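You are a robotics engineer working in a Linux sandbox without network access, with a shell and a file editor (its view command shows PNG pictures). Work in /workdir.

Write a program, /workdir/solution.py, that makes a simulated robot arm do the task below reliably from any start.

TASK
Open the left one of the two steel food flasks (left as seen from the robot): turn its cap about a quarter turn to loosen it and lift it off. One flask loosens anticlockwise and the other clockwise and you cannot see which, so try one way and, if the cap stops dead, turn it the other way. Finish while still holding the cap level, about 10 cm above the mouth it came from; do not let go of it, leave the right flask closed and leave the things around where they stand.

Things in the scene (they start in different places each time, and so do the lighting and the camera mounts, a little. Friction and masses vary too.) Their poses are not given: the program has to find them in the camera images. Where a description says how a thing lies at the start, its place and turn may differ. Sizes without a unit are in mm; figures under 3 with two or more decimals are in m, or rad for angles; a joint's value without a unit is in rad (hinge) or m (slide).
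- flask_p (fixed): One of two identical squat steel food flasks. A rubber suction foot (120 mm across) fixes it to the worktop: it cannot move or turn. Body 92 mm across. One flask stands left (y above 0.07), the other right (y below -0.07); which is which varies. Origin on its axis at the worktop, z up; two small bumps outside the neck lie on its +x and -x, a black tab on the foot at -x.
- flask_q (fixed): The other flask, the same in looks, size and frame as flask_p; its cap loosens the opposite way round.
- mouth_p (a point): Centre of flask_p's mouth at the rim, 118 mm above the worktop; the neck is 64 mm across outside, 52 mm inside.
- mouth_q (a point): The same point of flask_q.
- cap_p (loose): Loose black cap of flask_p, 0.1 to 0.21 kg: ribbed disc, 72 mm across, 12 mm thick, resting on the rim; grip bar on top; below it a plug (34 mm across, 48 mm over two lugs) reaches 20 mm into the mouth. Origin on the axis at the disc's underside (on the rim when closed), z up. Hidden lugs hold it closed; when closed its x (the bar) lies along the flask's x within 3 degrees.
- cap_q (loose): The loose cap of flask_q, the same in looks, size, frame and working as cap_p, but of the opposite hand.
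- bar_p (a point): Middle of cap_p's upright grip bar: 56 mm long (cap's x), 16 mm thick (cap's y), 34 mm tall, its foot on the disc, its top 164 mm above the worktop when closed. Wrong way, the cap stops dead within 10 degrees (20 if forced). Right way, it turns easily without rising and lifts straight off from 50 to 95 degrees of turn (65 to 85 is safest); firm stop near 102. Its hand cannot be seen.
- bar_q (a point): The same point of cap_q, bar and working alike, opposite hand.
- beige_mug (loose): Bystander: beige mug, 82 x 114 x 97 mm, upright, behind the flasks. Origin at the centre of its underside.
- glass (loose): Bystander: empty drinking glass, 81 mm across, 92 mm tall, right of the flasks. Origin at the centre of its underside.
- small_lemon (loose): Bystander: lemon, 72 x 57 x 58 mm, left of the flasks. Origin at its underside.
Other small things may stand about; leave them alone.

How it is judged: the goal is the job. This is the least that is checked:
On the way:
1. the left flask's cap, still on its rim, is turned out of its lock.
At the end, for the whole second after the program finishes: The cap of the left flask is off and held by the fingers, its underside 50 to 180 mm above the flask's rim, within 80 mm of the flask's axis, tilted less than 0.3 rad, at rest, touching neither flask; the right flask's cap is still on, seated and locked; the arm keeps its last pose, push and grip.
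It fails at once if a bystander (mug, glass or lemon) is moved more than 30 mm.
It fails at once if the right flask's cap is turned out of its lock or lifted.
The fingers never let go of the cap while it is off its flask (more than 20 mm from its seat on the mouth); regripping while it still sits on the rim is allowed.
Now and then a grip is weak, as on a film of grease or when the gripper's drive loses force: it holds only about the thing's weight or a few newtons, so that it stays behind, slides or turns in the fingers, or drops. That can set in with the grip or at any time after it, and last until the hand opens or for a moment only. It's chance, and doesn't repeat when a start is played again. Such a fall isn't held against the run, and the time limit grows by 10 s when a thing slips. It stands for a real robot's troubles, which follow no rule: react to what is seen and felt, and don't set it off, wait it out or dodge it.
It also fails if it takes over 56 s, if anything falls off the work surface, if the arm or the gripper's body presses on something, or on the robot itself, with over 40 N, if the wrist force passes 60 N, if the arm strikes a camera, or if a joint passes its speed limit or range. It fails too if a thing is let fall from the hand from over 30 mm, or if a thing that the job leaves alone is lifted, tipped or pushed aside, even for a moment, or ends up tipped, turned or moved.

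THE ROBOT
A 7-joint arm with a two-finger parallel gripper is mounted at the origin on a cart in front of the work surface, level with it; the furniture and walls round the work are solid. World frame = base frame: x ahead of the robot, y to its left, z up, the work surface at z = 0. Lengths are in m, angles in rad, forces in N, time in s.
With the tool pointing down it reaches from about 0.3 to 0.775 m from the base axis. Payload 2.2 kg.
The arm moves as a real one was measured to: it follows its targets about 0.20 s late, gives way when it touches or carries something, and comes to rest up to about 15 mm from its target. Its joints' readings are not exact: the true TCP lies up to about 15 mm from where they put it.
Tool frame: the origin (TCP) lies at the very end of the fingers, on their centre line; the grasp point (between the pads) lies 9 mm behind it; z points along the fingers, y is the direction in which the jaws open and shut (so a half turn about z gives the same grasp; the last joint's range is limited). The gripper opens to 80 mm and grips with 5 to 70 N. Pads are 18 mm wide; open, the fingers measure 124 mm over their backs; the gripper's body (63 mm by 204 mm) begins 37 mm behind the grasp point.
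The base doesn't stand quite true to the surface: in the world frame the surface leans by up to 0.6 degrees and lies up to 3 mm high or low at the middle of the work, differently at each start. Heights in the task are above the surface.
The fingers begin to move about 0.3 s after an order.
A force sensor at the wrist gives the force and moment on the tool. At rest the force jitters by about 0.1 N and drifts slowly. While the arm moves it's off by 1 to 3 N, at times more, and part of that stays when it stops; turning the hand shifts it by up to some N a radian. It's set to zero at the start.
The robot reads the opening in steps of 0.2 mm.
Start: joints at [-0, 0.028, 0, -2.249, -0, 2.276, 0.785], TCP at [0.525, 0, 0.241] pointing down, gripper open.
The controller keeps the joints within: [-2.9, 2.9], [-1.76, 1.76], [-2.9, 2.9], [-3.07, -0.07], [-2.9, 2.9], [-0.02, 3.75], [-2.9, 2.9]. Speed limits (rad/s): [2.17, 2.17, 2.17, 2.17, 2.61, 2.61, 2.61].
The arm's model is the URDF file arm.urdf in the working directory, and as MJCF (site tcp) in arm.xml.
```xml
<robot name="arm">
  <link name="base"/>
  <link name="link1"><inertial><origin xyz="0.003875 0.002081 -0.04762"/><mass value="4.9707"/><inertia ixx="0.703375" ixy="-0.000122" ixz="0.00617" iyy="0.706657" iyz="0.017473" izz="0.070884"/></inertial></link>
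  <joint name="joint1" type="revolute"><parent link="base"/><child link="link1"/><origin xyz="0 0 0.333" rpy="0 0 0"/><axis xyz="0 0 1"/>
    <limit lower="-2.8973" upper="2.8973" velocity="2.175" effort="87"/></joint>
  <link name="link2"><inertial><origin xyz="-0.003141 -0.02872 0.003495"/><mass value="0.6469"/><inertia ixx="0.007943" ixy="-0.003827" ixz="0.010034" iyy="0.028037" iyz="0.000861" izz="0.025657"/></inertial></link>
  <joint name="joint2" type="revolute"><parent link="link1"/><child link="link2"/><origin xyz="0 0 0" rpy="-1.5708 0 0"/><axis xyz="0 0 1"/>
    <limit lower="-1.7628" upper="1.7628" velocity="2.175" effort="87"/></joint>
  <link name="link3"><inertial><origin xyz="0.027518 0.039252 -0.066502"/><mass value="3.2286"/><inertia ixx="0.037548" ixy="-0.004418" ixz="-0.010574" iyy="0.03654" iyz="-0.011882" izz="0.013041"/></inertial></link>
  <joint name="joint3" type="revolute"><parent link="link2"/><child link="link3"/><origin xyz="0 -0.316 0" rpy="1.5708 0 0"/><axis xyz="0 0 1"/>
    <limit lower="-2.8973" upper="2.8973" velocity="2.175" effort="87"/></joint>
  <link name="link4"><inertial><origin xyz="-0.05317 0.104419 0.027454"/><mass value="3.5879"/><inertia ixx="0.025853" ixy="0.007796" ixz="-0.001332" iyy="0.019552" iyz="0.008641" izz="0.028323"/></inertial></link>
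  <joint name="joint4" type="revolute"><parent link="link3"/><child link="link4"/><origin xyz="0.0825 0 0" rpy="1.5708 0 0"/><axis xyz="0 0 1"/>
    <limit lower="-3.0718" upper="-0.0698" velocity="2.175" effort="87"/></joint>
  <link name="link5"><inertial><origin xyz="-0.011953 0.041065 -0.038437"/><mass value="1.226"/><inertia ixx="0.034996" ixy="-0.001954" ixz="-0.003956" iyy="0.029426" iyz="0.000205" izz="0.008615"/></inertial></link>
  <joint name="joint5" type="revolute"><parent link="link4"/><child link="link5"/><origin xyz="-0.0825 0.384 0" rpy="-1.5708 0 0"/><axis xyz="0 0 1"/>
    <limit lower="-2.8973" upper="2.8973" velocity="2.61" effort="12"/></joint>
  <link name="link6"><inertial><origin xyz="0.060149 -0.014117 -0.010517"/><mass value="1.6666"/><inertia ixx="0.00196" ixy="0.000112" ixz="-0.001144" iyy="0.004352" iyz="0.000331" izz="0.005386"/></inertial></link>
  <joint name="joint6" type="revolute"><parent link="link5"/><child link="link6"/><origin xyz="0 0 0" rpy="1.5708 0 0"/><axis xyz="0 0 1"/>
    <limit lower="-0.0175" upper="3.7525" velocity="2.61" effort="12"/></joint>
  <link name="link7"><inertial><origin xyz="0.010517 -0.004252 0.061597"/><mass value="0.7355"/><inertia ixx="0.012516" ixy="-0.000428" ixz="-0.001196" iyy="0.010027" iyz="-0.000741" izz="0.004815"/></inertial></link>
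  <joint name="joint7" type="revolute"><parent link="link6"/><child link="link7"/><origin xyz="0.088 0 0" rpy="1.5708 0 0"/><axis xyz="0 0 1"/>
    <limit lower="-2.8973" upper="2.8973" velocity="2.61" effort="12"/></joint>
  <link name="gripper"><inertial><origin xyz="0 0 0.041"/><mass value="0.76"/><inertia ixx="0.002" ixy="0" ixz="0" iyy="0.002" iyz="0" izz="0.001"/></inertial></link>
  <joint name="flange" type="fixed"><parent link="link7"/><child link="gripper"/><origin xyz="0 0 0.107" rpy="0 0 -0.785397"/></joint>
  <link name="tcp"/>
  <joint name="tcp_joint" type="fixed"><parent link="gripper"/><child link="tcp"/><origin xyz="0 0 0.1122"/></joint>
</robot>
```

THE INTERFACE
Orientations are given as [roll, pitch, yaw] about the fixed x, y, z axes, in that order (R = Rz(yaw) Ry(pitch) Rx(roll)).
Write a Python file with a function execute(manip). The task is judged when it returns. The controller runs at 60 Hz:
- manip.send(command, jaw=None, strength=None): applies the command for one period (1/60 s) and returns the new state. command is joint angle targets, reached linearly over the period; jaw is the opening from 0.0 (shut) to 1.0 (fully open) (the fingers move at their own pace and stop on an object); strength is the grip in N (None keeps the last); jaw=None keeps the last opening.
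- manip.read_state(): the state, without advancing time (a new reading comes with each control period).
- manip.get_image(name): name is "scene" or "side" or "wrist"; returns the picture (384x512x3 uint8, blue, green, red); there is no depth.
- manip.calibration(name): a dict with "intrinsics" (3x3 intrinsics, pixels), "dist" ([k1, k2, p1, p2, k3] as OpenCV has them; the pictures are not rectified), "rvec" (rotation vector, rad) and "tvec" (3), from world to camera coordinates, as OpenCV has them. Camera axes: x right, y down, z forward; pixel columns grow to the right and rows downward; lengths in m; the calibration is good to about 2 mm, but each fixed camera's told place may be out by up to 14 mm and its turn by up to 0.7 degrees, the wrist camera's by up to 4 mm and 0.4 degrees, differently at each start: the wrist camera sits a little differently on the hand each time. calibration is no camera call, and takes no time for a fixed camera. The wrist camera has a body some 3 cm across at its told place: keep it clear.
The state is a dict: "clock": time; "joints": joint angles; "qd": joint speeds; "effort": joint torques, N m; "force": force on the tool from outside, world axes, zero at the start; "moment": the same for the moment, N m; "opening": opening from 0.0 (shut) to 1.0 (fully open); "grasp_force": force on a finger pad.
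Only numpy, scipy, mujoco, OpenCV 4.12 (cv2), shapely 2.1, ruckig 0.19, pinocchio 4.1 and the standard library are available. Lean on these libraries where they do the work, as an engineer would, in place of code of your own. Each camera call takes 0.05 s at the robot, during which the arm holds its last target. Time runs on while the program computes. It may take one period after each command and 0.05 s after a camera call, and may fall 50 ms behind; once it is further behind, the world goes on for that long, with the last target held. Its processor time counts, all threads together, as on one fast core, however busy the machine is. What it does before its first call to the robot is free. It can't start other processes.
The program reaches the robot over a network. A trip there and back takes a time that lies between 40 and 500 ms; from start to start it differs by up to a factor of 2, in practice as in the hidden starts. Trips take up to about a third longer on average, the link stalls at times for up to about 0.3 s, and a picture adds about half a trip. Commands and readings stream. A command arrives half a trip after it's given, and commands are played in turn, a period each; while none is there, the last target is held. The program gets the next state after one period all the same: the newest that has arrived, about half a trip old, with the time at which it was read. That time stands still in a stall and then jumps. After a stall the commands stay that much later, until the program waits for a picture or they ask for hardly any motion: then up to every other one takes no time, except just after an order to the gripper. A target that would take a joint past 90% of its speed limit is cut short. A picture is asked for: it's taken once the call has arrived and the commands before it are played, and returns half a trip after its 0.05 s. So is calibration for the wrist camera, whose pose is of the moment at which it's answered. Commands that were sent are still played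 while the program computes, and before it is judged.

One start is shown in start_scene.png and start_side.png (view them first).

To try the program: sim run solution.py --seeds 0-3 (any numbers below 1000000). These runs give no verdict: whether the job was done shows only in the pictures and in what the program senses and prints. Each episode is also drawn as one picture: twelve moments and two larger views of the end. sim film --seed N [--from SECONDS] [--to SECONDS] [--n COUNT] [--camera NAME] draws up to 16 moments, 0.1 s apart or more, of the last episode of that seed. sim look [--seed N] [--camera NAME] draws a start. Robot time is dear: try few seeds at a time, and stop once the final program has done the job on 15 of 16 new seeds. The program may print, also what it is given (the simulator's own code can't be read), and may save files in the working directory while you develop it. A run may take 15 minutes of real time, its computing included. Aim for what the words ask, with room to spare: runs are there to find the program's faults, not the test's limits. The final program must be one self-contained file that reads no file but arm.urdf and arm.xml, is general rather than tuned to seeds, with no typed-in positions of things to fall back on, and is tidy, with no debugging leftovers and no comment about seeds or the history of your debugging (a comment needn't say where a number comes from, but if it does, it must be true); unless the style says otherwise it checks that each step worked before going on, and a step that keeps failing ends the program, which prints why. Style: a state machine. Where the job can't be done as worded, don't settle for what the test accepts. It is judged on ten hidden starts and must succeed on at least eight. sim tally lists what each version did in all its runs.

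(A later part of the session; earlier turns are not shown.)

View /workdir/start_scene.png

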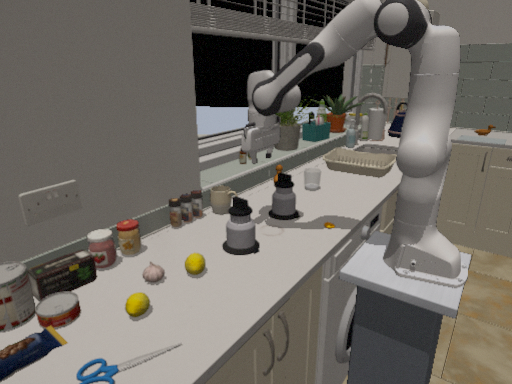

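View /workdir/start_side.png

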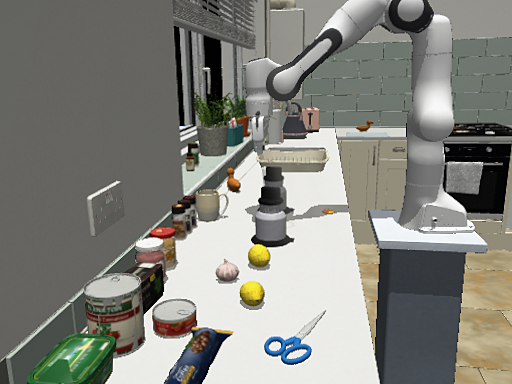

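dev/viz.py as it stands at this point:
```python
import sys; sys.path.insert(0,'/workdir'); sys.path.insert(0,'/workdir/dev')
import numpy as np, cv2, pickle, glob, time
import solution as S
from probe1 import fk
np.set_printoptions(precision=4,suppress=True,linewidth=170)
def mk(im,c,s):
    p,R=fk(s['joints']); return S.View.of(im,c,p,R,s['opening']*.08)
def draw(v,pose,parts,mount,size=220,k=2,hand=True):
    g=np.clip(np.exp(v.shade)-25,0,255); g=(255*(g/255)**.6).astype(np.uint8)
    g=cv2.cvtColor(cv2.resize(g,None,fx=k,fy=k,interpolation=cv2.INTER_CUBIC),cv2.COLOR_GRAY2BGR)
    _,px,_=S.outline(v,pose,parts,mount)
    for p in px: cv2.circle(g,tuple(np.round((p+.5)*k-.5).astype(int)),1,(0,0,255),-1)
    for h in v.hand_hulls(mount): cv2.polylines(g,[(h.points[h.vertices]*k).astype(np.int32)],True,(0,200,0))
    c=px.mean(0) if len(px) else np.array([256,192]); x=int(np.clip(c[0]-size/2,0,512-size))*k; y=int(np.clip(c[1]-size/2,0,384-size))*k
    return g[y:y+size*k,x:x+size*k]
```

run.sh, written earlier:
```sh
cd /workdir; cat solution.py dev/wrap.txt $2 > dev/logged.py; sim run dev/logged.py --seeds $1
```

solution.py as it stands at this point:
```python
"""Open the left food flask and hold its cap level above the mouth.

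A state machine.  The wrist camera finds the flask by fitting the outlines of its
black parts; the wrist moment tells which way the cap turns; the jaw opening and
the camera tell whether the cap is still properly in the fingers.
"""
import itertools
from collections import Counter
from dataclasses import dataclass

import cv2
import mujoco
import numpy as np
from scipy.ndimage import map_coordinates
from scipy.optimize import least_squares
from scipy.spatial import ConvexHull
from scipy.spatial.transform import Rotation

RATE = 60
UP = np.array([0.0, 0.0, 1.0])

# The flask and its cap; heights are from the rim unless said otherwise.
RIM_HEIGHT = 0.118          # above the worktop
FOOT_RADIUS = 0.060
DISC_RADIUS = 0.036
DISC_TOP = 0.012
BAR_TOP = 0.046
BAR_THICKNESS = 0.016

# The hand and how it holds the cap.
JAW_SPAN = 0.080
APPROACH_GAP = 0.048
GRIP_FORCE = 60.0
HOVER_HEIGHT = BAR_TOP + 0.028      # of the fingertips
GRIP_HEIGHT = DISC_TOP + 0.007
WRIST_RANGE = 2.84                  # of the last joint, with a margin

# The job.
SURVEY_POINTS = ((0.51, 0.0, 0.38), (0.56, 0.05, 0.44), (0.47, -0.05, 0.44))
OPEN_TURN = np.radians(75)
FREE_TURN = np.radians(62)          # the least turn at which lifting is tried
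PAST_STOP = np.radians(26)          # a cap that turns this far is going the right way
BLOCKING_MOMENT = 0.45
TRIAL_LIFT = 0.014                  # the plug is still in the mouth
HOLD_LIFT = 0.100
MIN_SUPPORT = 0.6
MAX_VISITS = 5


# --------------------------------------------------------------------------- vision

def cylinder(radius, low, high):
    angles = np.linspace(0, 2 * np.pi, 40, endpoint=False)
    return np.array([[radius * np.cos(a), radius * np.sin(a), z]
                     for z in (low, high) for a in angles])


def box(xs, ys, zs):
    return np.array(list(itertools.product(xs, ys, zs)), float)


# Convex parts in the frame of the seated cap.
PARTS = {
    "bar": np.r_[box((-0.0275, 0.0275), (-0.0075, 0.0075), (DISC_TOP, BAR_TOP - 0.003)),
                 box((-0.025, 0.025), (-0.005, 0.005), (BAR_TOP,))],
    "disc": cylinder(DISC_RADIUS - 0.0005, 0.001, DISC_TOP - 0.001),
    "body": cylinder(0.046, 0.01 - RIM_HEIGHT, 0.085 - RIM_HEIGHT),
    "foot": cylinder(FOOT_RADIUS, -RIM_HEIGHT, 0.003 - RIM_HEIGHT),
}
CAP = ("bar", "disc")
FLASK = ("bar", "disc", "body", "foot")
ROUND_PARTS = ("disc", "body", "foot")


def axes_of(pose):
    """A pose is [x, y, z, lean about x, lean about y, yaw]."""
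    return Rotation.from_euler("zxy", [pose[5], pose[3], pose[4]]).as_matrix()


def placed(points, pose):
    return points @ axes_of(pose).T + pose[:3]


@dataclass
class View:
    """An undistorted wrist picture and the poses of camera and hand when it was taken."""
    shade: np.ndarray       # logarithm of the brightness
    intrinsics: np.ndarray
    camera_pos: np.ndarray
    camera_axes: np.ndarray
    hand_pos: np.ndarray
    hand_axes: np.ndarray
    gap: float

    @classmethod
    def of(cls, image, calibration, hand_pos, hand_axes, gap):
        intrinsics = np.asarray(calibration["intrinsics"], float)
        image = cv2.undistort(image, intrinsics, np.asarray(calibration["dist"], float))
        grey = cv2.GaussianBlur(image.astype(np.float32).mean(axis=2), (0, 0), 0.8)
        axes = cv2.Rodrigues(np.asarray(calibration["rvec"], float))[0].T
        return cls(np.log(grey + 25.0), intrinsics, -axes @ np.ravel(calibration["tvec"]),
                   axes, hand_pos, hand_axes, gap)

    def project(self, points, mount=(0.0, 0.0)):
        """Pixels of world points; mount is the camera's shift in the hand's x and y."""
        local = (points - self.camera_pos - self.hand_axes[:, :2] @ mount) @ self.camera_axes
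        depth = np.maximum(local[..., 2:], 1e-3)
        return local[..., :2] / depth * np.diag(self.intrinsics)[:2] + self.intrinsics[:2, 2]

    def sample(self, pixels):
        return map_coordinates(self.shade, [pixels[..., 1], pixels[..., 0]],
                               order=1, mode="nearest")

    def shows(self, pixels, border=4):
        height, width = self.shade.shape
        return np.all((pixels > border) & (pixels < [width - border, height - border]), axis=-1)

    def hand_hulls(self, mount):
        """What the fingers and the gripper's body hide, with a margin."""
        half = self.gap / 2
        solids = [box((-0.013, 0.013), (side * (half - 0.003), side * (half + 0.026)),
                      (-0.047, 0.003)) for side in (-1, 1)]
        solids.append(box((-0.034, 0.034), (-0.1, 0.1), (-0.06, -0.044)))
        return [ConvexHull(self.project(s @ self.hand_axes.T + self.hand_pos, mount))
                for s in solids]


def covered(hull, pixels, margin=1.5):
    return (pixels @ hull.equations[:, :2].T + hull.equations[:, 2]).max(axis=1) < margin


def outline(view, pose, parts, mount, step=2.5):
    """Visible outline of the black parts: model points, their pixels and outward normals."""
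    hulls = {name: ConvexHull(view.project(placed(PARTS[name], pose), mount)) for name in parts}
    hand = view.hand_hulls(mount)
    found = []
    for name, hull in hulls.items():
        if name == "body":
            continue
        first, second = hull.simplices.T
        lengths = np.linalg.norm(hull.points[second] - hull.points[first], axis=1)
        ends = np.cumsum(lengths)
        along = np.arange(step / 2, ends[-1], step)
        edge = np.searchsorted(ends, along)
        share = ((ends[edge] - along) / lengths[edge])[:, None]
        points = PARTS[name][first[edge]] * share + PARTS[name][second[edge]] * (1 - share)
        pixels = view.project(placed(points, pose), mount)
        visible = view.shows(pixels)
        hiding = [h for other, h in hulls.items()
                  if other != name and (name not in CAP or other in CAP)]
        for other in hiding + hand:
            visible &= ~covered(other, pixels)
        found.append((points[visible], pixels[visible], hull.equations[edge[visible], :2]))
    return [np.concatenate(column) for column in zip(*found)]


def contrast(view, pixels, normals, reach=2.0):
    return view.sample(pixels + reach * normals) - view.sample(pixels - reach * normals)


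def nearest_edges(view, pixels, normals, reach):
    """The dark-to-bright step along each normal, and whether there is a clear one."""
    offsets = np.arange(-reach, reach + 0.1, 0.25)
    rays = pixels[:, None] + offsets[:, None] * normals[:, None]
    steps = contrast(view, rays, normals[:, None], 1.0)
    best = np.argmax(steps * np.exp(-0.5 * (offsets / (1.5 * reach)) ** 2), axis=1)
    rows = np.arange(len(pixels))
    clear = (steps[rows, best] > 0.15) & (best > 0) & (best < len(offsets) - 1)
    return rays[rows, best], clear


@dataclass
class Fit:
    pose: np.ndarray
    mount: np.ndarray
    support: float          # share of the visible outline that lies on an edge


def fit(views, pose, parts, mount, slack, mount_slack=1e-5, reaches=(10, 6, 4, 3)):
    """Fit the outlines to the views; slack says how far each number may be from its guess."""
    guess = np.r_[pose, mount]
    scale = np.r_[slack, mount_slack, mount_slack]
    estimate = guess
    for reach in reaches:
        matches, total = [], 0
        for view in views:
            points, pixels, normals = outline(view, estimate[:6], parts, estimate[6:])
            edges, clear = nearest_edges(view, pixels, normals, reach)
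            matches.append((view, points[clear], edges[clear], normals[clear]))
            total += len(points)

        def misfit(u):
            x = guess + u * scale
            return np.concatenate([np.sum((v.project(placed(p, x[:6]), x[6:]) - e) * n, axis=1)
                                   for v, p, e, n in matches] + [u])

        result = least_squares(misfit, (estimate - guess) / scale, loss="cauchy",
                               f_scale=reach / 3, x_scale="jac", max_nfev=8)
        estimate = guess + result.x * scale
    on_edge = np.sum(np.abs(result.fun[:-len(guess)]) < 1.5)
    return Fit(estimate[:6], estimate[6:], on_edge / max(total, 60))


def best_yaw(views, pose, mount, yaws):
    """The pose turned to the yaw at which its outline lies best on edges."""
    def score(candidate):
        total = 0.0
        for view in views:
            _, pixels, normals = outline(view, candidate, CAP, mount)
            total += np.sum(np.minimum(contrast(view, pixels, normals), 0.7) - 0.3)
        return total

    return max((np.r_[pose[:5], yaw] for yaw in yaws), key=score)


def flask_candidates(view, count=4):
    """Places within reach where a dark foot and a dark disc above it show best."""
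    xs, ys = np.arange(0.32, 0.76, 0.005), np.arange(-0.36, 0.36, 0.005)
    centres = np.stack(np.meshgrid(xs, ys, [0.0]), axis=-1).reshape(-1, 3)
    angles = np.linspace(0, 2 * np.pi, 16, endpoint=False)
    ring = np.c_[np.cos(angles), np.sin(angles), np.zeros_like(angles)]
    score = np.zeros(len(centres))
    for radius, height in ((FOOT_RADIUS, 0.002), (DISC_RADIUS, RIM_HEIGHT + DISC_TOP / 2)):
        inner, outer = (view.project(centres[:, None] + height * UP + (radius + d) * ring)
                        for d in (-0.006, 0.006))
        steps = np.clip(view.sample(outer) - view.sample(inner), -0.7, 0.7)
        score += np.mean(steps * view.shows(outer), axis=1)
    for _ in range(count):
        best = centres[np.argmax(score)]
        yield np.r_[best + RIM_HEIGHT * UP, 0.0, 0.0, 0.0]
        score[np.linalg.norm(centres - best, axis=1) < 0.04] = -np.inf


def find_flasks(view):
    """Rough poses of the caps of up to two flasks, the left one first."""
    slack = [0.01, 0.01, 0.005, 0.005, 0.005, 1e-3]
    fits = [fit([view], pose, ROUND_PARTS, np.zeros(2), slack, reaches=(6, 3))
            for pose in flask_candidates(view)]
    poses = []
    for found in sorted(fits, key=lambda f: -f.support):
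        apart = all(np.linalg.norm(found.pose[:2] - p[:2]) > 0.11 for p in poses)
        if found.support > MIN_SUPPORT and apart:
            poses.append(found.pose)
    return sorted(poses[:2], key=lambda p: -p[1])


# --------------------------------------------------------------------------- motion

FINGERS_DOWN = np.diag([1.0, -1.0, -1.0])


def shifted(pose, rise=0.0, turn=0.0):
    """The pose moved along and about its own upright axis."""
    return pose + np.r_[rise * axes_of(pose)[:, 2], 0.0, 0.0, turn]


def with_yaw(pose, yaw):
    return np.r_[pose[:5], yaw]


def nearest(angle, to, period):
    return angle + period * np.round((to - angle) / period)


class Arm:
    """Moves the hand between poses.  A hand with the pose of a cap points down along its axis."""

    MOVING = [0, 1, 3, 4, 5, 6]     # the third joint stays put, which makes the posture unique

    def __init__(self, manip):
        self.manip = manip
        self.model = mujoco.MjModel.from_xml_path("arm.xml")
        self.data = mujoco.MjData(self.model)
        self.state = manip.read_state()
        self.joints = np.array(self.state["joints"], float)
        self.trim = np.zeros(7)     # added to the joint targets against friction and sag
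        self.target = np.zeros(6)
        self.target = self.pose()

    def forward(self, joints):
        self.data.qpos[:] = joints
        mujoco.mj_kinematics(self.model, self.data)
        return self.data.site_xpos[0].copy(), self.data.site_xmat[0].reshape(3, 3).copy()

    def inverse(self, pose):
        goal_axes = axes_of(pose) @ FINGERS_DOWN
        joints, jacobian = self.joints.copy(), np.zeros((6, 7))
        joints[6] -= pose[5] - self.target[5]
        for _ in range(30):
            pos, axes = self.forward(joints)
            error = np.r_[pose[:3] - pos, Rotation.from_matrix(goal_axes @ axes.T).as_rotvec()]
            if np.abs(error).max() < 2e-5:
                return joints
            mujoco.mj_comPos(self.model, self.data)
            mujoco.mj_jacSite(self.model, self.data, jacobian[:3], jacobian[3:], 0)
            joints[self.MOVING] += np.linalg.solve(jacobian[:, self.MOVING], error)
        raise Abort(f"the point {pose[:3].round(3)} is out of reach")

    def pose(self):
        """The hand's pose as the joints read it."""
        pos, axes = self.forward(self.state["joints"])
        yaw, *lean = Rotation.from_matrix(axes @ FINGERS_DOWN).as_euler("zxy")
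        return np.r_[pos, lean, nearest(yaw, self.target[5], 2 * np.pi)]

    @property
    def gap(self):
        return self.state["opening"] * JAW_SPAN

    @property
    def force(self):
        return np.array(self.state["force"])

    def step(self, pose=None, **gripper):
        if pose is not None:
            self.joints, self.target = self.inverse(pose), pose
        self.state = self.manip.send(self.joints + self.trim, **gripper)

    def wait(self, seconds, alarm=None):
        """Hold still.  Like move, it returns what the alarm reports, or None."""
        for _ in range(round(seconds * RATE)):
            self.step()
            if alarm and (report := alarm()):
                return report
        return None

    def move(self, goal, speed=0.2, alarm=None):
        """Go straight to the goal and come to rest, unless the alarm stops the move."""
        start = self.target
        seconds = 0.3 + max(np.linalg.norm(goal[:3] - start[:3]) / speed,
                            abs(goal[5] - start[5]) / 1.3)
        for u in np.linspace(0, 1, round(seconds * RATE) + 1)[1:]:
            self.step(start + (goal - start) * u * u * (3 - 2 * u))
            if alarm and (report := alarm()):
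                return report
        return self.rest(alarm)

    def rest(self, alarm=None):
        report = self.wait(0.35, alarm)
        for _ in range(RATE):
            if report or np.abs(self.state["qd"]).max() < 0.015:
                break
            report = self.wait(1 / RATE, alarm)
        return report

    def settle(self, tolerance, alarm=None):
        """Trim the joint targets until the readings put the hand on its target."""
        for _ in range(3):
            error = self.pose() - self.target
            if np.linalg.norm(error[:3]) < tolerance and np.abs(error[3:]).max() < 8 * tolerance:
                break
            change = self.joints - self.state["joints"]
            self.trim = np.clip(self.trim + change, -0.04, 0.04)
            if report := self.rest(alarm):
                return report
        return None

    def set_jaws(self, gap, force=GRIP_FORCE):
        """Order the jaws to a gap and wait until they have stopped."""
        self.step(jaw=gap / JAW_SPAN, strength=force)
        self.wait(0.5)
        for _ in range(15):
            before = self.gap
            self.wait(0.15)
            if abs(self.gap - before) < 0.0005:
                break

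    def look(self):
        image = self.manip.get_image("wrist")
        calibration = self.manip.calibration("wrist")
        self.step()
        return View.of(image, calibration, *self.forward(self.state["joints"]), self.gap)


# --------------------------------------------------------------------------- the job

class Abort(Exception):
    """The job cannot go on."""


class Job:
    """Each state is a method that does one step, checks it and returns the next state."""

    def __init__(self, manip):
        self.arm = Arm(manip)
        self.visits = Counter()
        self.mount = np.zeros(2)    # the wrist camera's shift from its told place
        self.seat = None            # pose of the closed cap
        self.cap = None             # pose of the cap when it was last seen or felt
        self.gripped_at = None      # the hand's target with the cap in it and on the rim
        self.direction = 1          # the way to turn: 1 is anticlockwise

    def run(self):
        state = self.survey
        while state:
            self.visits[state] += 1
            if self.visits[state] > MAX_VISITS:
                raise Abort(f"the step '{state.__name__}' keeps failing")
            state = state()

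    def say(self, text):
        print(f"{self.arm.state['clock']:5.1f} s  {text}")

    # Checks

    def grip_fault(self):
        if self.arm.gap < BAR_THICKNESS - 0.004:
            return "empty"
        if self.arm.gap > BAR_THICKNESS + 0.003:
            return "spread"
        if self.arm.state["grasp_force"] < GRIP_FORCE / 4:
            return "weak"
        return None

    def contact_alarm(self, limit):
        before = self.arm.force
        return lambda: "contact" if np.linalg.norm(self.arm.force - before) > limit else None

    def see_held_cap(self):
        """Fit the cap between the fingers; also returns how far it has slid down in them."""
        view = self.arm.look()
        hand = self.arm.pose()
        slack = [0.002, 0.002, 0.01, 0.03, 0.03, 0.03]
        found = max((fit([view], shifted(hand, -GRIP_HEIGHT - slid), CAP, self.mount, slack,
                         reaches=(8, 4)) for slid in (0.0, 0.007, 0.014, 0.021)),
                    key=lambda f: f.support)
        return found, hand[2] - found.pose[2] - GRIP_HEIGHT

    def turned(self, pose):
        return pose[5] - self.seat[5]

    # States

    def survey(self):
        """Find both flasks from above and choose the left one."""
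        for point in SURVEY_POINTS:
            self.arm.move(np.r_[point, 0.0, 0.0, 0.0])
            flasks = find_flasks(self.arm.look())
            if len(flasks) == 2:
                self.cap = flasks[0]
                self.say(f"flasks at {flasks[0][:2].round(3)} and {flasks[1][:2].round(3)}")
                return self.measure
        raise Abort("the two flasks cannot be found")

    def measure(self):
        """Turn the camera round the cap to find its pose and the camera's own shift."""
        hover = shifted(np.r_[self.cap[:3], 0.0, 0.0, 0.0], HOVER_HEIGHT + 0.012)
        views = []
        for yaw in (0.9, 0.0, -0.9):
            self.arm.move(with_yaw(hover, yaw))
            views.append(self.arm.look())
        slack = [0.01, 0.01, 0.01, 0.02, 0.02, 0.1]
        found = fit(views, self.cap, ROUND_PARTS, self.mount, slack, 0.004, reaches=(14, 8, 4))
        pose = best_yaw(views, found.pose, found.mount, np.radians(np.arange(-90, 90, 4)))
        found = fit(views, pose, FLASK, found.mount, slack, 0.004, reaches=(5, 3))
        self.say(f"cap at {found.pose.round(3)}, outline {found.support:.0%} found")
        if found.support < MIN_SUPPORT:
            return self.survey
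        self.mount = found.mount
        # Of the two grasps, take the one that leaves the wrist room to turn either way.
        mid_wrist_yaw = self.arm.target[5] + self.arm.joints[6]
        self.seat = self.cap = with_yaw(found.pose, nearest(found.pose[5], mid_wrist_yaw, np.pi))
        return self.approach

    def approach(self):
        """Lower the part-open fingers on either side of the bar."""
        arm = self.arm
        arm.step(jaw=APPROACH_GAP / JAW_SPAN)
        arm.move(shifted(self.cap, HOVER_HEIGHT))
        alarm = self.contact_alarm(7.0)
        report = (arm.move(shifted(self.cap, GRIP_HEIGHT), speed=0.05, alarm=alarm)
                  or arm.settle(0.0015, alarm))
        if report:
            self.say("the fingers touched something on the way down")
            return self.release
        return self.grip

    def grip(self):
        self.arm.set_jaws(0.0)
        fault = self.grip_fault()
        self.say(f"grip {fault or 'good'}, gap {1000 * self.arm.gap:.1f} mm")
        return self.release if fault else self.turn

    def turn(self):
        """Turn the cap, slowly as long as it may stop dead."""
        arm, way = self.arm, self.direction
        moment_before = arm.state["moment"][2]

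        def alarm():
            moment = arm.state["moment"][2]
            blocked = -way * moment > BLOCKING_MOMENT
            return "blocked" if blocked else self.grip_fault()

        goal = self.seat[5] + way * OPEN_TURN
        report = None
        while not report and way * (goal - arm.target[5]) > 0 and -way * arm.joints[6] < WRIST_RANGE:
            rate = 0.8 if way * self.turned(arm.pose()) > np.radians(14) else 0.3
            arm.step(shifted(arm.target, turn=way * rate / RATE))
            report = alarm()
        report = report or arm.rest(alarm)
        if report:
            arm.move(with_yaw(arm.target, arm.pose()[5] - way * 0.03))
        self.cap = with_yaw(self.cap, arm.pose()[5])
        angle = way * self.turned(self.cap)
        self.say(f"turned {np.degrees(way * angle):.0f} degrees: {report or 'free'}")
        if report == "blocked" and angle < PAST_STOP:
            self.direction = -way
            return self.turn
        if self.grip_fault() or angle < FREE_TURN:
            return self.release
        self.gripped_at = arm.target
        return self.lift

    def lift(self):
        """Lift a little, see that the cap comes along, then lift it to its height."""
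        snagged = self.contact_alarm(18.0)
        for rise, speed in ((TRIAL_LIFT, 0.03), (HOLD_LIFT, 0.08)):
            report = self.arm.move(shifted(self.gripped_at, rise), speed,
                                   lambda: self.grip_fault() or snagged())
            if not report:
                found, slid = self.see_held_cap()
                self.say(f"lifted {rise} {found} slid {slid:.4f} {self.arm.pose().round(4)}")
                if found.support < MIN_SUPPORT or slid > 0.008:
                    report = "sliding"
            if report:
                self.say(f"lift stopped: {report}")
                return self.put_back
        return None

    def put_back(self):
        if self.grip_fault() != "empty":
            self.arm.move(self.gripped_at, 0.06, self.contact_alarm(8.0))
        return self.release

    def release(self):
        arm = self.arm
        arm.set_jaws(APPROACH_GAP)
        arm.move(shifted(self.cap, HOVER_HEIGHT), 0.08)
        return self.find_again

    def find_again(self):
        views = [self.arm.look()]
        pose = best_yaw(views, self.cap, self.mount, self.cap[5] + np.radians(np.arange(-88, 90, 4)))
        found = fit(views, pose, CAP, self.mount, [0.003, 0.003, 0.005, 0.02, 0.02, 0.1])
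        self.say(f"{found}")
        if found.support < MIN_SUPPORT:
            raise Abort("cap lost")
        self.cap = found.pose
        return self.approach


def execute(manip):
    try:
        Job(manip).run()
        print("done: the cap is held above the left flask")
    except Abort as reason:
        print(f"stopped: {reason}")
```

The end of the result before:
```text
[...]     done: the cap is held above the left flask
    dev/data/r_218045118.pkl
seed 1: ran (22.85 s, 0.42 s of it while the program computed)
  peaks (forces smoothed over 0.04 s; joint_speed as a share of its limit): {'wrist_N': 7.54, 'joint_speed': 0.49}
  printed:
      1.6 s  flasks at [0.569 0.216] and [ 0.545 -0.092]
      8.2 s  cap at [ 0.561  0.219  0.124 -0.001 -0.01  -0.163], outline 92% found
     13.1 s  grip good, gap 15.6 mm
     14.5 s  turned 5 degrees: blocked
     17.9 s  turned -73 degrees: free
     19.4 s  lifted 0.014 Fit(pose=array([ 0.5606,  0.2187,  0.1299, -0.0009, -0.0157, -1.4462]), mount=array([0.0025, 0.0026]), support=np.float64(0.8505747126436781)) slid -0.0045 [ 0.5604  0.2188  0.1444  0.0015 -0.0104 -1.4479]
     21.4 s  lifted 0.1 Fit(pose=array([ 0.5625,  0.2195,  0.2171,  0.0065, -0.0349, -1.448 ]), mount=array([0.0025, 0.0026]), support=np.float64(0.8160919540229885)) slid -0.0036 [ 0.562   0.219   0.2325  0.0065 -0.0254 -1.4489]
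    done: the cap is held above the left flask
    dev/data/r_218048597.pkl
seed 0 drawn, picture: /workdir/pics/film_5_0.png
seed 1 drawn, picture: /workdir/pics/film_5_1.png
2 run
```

```bash
cd /workdir; cat > dev/show.py <<'EOF'
from viz import *
def plot(series,t,W=1760,H=130):
    out=[]
    for name,Y in series:
        Y=np.array(Y).reshape(len(t),-1); im=np.full((H,W,3),255,np.uint8); lo,hi=Y.min(),Y.max()+1e-9
        for s in range(int(t[0])+1,int(t[-1])+1):
            x=int((s-t[0])/(t[-1]-t[0])*W); cv2.line(im,(x,0),(x,H),(225,)*3); cv2.putText(im,str(s),(x,H-3),0,.35,(0,0,0))
        y0=int(H-5-(0-lo)/(hi-lo)*(H-10)); cv2.line(im,(0,y0),(W,y0),(180,)*3)
        for y,c in zip(Y.T,[(0,0,255),(0,160,0),(255,0,0)]):
            cv2.polylines(im,[np.c_[(t-t[0])/(t[-1]-t[0])*W,H-5-(y-lo)/(hi-lo)*(H-10)].astype(np.int32)],False,c)
        cv2.putText(im,f'{name} {lo:.3f}..{hi:.3f}',(3,14),0,.5,(0,0,0)); cv2.line(im,(0,H-1),(W,H-1),0); out.append(im)
    return np.vstack(out)
log,V,fits=pickle.load(open(sys.argv[1],'rb')); V=[S.View(**v) for v in V]
t0=float(sys.argv[2]) if len(sys.argv)>2 else 0
L=[l for l in log if l[2]['clock']>=t0]
t=np.array([l[2]['clock'] for l in L]); g=lambda k:[l[2][k] for l in L]
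P=np.array([fk(q)[0] for q in g('joints')]); 
pl=plot([('F',g('force')),('M',g('moment')),('Mz',np.array(g('moment'))[:,2]),('q7',np.c_[[l[0][6] for l in L],np.array(g('joints'))[:,6]]),('gap',np.array(g('opening'))*80),('grasp',g('grasp_force')),('z',P[:,2]),('xy',P[:,:2]-P[-1,:2])],t,H=105)
last={}
for idx,parts,r,c in fits:
    for i in idx:
        if i not in last or last[i][2]!=c or len(idx)>1 or r['support']>last[i][1]['support']: last[i]=(parts,r,c)
ims=[]
for i,(parts,r,c) in last.items():
    if c<t0: continue
    im=cv2.resize(draw(V[i],r['pose'],parts,r['mount'],size=330),(440,440),interpolation=cv2.INTER_AREA); cv2.putText(im,f"{c:.1f} {r['support']:.2f}",(3,18),0,.6,(255,0,0),2); ims.append(im)
while len(ims)%4: ims.append(np.zeros((440,440,3),np.uint8))
cv2.imwrite('dev/v.png',np.vstack([pl]+[np.hstack(ims[i:i+4]) for i in range(0,len(ims),4)]))
EOF
python3 dev/show.py dev/data/r_218048597.pkl 7
```

View /workdir/dev/v.png

View /workdir/pics/film_5_1.png

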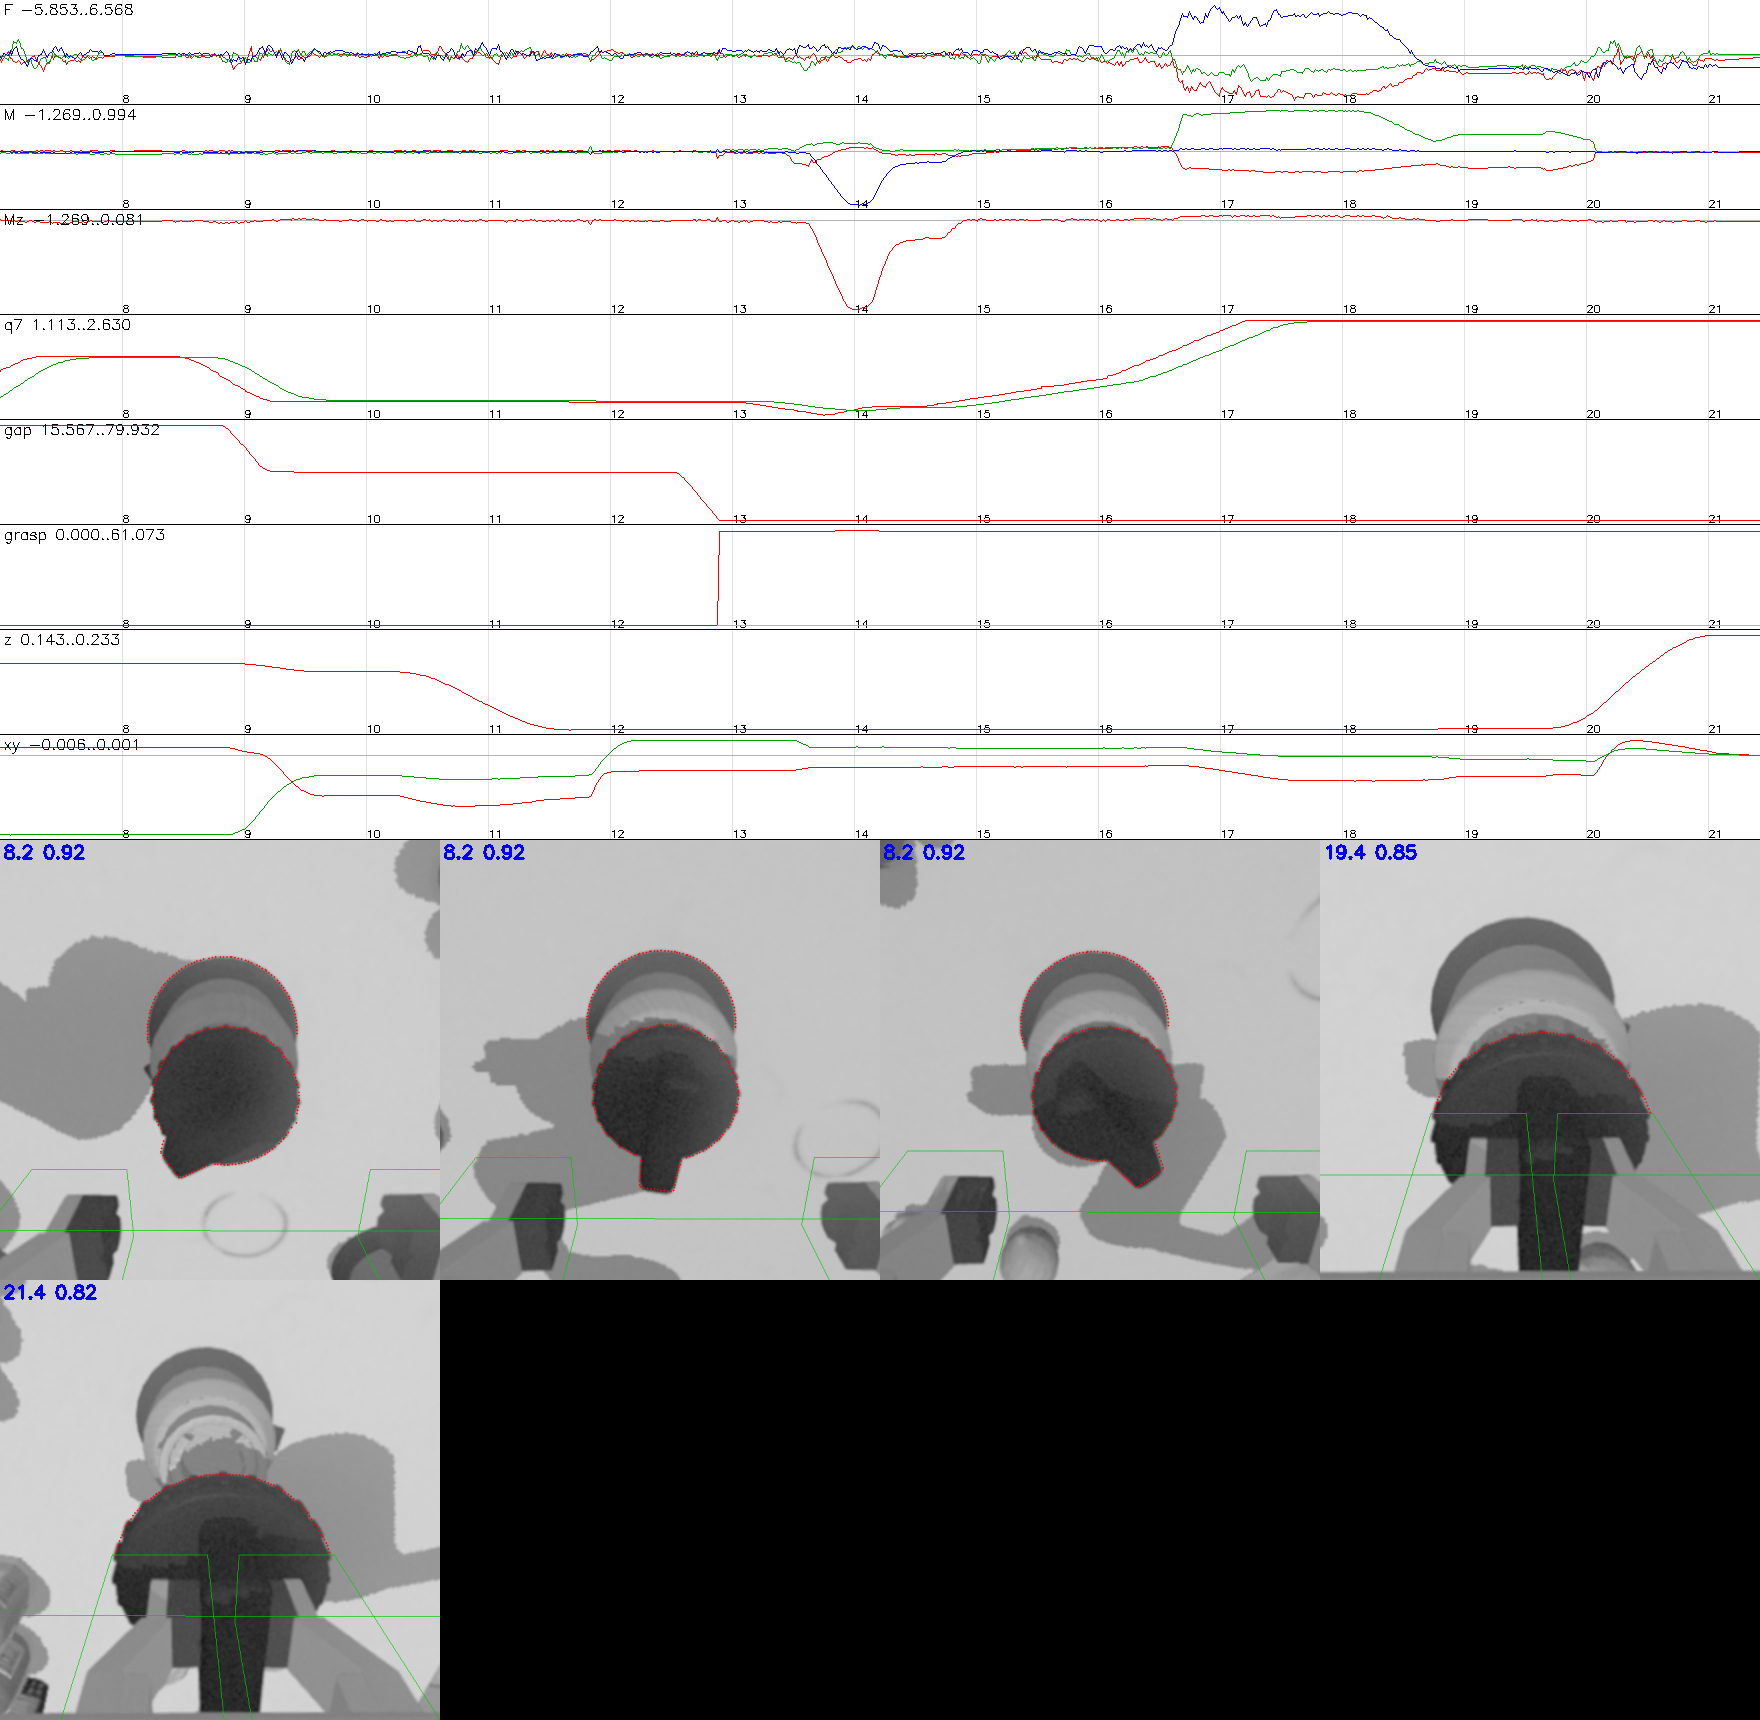

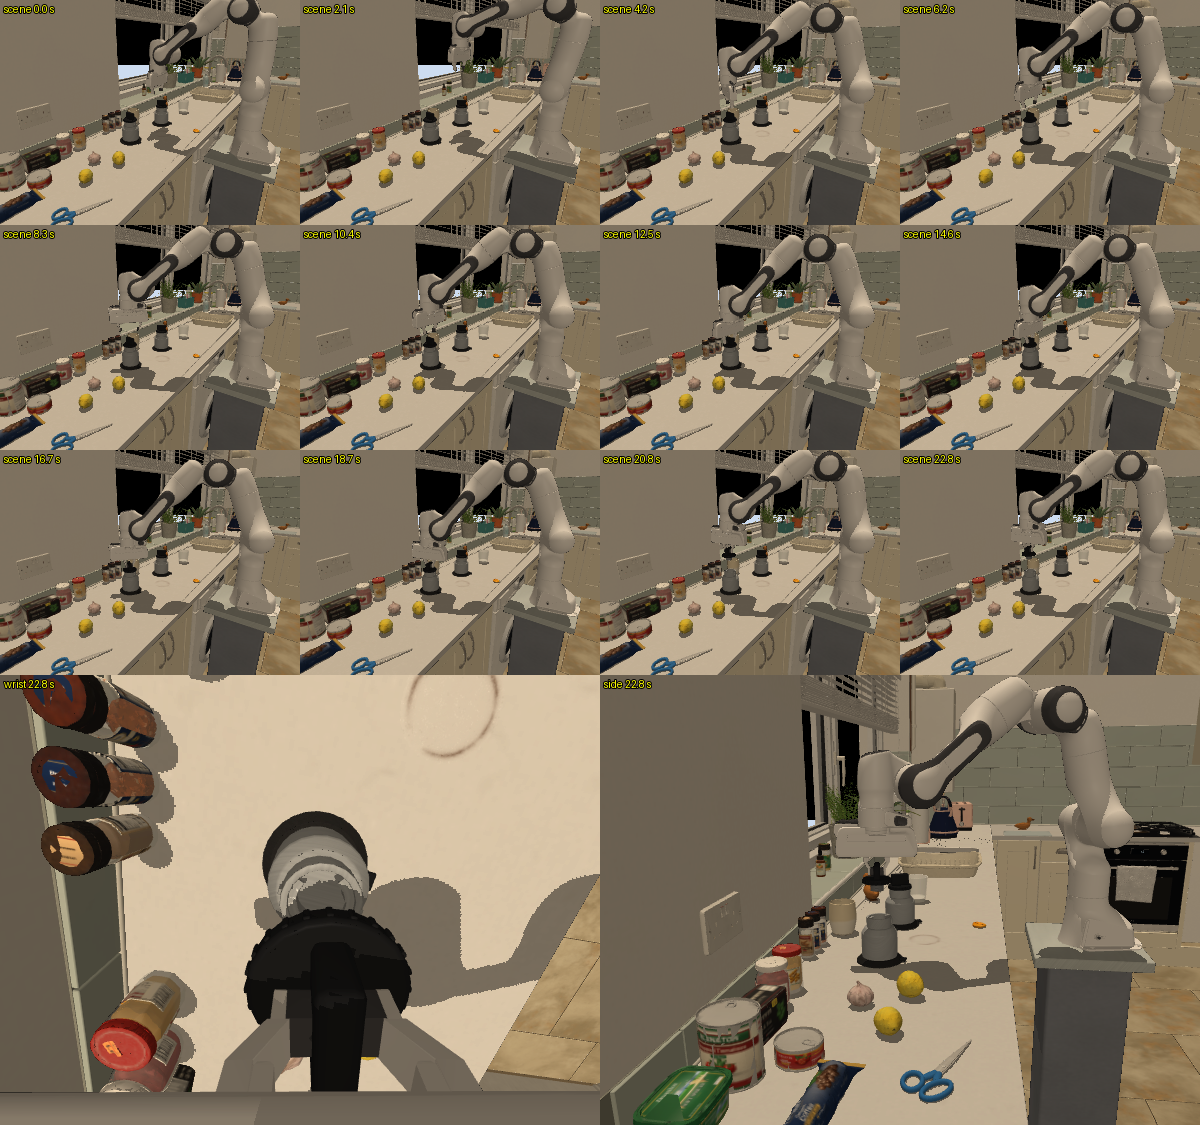

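```bash
cd /workdir; python3 - <<'EOF'
s=open('solution.py').read()
s=s.replace("box((-0.034, 0.034), (-0.1, 0.1)","box((-0.022, 0.022), (-0.1, 0.1)")
s=s.replace("TRIAL_LIFT = 0.014                  # the plug is still in the mouth","TRIAL_LIFT = 0.022                  # friction in the joints swallows about half of it")
s=s.replace('''        snagged = self.contact_alarm(18.0)
''','''        snagged = self.contact_alarm(20.0)
        _, depth = self.see_held_cap()
''')
s=s.replace('''            if not report:
                found, slid = self.see_held_cap()
''','''            if not report and rise == HOLD_LIFT:
                report = self.arm.settle(0.003, self.grip_fault)
            if not report:
                found, slid = self.see_held_cap()
                slid -= depth
''')
open('solution.py','w').write(s)
EOF
bash dev/run.sh 2-7
```

```text
seed 2: ran (21.12 s, 0.44 s of it while the program computed)
  peaks (forces smoothed over 0.04 s; joint_speed as a share of its limit): {'wrist_N': 3.74, 'joint_speed': 0.49}
  printed:
      1.7 s  flasks at [0.554 0.112] and [ 0.579 -0.074]
      7.7 s  cap at [ 0.551  0.12   0.123 -0.002 -0.022 -0.458], outline 94% found
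     12.2 s  grip good, gap 15.6 mm
     15.2 s  turned 75 degrees: free
     17.2 s  lifted 0.022 Fit(pose=array([ 0.5526,  0.1227,  0.1374,  0.0235, -0.027 ,  0.8727]), mount=array([ 0.0042, -0.001 ]), support=np.float64(0.8604651162790697)) slid 0.0003 [ 0.5532  0.1227  0.1529  0.0012 -0.0347  0.8609]
     19.7 s  lifted 0.1 Fit(pose=array([ 0.5478,  0.1205,  0.2262,  0.0067, -0.0241,  0.8711]), mount=array([ 0.0042, -0.001 ]), support=np.float64(0.8690476190476191)) slid -0.0001 [ 0.5484  0.1205  0.2412 -0.0042 -0.0213  0.8594]
    done: the cap is held above the left flask
    dev/data/r_218132706.pkl
seed 3: ran (22.49 s, 0.57 s of it while the program computed)
  peaks (forces smoothed over 0.04 s; joint_speed as a share of its limit): {'wrist_N': 8.12, 'joint_speed': 0.49}
  printed:
      1.6 s  flasks at [0.559 0.184] and [ 0.411 -0.158]
      7.7 s  cap at [ 0.55   0.189  0.122  0.001 -0.029 -0.388], outline 92% found
     12.2 s  grip good, gap 15.6 mm
     13.5 s  turned 4 degrees: blocked
     16.9 s  turned -73 degrees: free
     18.8 s  lifted 0.022 Fit(pose=array([ 0.5492,  0.1883,  0.1356, -0.016 , -0.0317, -1.6666]), mount=array([ 0.0009, -0.0002]), support=np.float64(0.8390804597701149)) slid 0.0000 [ 0.5486  0.1878  0.1508  0.0014 -0.0318 -1.672 ]
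     21.1 s  lifted 0.1 Fit(pose=array([ 0.5474,  0.19  ,  0.225 ,  0.0079, -0.1162, -1.7032]), mount=array([ 0.0009, -0.0002]), support=np.float64(0.8275862068965517)) slid 0.0009 [ 0.5462  0.1888  0.241  -0.002  -0.0297 -1.701 ]
    done: the cap is held above the left flask
    dev/data/r_218133277.pkl
seed 4: ran (24.02 s, 0.4 s of it while the program computed)
  peaks (forces smoothed over 0.04 s; joint_speed as a share of its limit): {'wrist_N': 4.22, 'joint_speed': 0.66}
  printed:
      1.6 s  flasks at [0.571 0.27 ] and [ 0.597 -0.21 ]
      8.3 s  cap at [ 0.558  0.276  0.123 -0.002 -0.014 -0.451], outline 92% found
     15.2 s  grip good, gap 15.6 mm
     18.3 s  turned 75 degrees: free
     20.2 s  lifted 0.022 Fit(pose=array([ 0.5582,  0.2747,  0.1353, -0.0598, -0.0209,  3.9994]), mount=array([ 0.0006, -0.0001]), support=np.float64(0.8)) slid 0.0006 [ 0.5601  0.2779  0.1525  0.0038 -0.0236  4.0016]
     22.6 s  lifted 0.1 Fit(pose=array([ 0.5546,  0.2734,  0.2241, -0.0291, -0.0127,  3.9989]), mount=array([ 0.0006, -0.0001]), support=np.float64(0.8526315789473684)) slid 0.0004 [ 0.5566  0.2763  0.2412 -0.0037 -0.0133  4.0015]
    done: the cap is held above the left flask
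    dev/data/r_218138808.pkl
seed 5: ran (26.45 s, 0.38 s of it while the program computed)
  peaks (forces smoothed over 0.04 s; joint_speed as a share of its limit): {'wrist_N': 7.74, 'joint_speed': 0.66}
  printed:
      1.8 s  flasks at [0.525 0.253] and [ 0.439 -0.125]
      8.5 s  cap at [ 0.51   0.259  0.122  0.008 -0.021 -0.498], outline 92% found
     15.7 s  grip good, gap 15.6 mm
     17.1 s  turned 5 degrees: blocked
     20.4 s  turned -73 degrees: free
     22.4 s  lifted 0.022 Fit(pose=array([ 0.5086,  0.2623,  0.1329,  0.0513, -0.0079,  1.37  ]), mount=array([-0.0014, -0.0013]), support=np.float64(0.8191489361702128)) slid 0.0007 [ 0.5084  0.2594  0.1497  0.011  -0.0221  1.3664]
     25.0 s  lifted 0.1 Fit(pose=array([0.5066, 0.261 , 0.2243, 0.017 , 0.0263, 1.3248]), mount=array([-0.0014, -0.0013]), support=np.float64(0.8387096774193549)) slid -0.0001 [ 0.5066  0.2584  0.2402  0.0093 -0.0186  1.3344]
    done: the cap is held above the left flask
    dev/data/r_218141416.pkl
seed 6: ran (22.06 s, 0.6 s of it while the program computed)
  peaks (forces smoothed over 0.04 s; joint_speed as a share of its limit): {'wrist_N': 4.52, 'joint_speed': 0.49}
  printed:
      1.7 s  flasks at [0.579 0.256] and [ 0.694 -0.086]
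      8.3 s  cap at [ 0.567  0.263  0.128  0.002 -0.011 -0.198], outline 93% found
     13.0 s  grip good, gap 15.6 mm
     16.2 s  turned 75 degrees: free
     18.1 s  lifted 0.022 Fit(pose=array([ 0.5681,  0.2661,  0.1423,  0.0278, -0.0167,  1.1343]), mount=array([ 0.0012, -0.0013]), support=np.float64(0.8953488372093024)) slid 0.0001 [ 0.5683  0.2663  0.1576  0.0103 -0.0196  1.1243]
     20.7 s  lifted 0.1 Fit(pose=array([ 0.5652,  0.2631,  0.2323,  0.0127, -0.0064,  1.1369]), mount=array([ 0.0012, -0.0013]), support=np.float64(0.8488372093023255)) slid -0.0003 [ 0.5655  0.2635  0.2472  0.004  -0.009   1.1227]
    done: the cap is held above the left flask
    dev/data/r_218170044.pkl
seed 7: ran (23.5 s, 0.38 s of it while the program computed)
  peaks (forces smoothed over 0.04 s; joint_speed as a share of its limit): {'wrist_N': 7.27, 'joint_speed': 0.54}
  printed:
      1.7 s  flasks at [0.461 0.303] and [ 0.555 -0.212]
      8.2 s  cap at [ 0.449  0.304  0.127  0.011 -0.022  0.306], outline 90% found
     13.5 s  grip good, gap 15.6 mm
     14.7 s  turned 2 degrees: blocked
     17.9 s  turned -74 degrees: free
     19.7 s  lifted 0.022 Fit(pose=array([ 0.4499,  0.3035,  0.1396,  0.0082, -0.0399, -0.977 ]), mount=array([0.0014, 0.0007]), support=np.float64(0.7954545454545454)) slid 0.0005 [ 0.449   0.3033  0.1545  0.0156 -0.0237 -0.985 ]
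     22.1 s  lifted 0.1 Fit(pose=array([ 0.4474,  0.3024,  0.2314,  0.0161, -0.0369, -1.0131]), mount=array([0.0014, 0.0007]), support=np.float64(0.8620689655172413)) slid -0.0004 [ 0.4463  0.3023  0.2453  0.0124 -0.0198 -1.0162]
    done: the cap is held above the left flask
    dev/data/r_218172219.pkl
seed 2 drawn, picture: /workdir/pics/film_11_2.png
seed 3 drawn, picture: /workdir/pics/film_11_3.png
seed 4 drawn, picture: /workdir/pics/film_11_4.png
seed 5 drawn, picture: /workdir/pics/film_11_5.png
seed 6 drawn, picture: /workdir/pics/film_11_6.png
seed 7 drawn, picture: /workdir/pics/film_11_7.png
6 run
```

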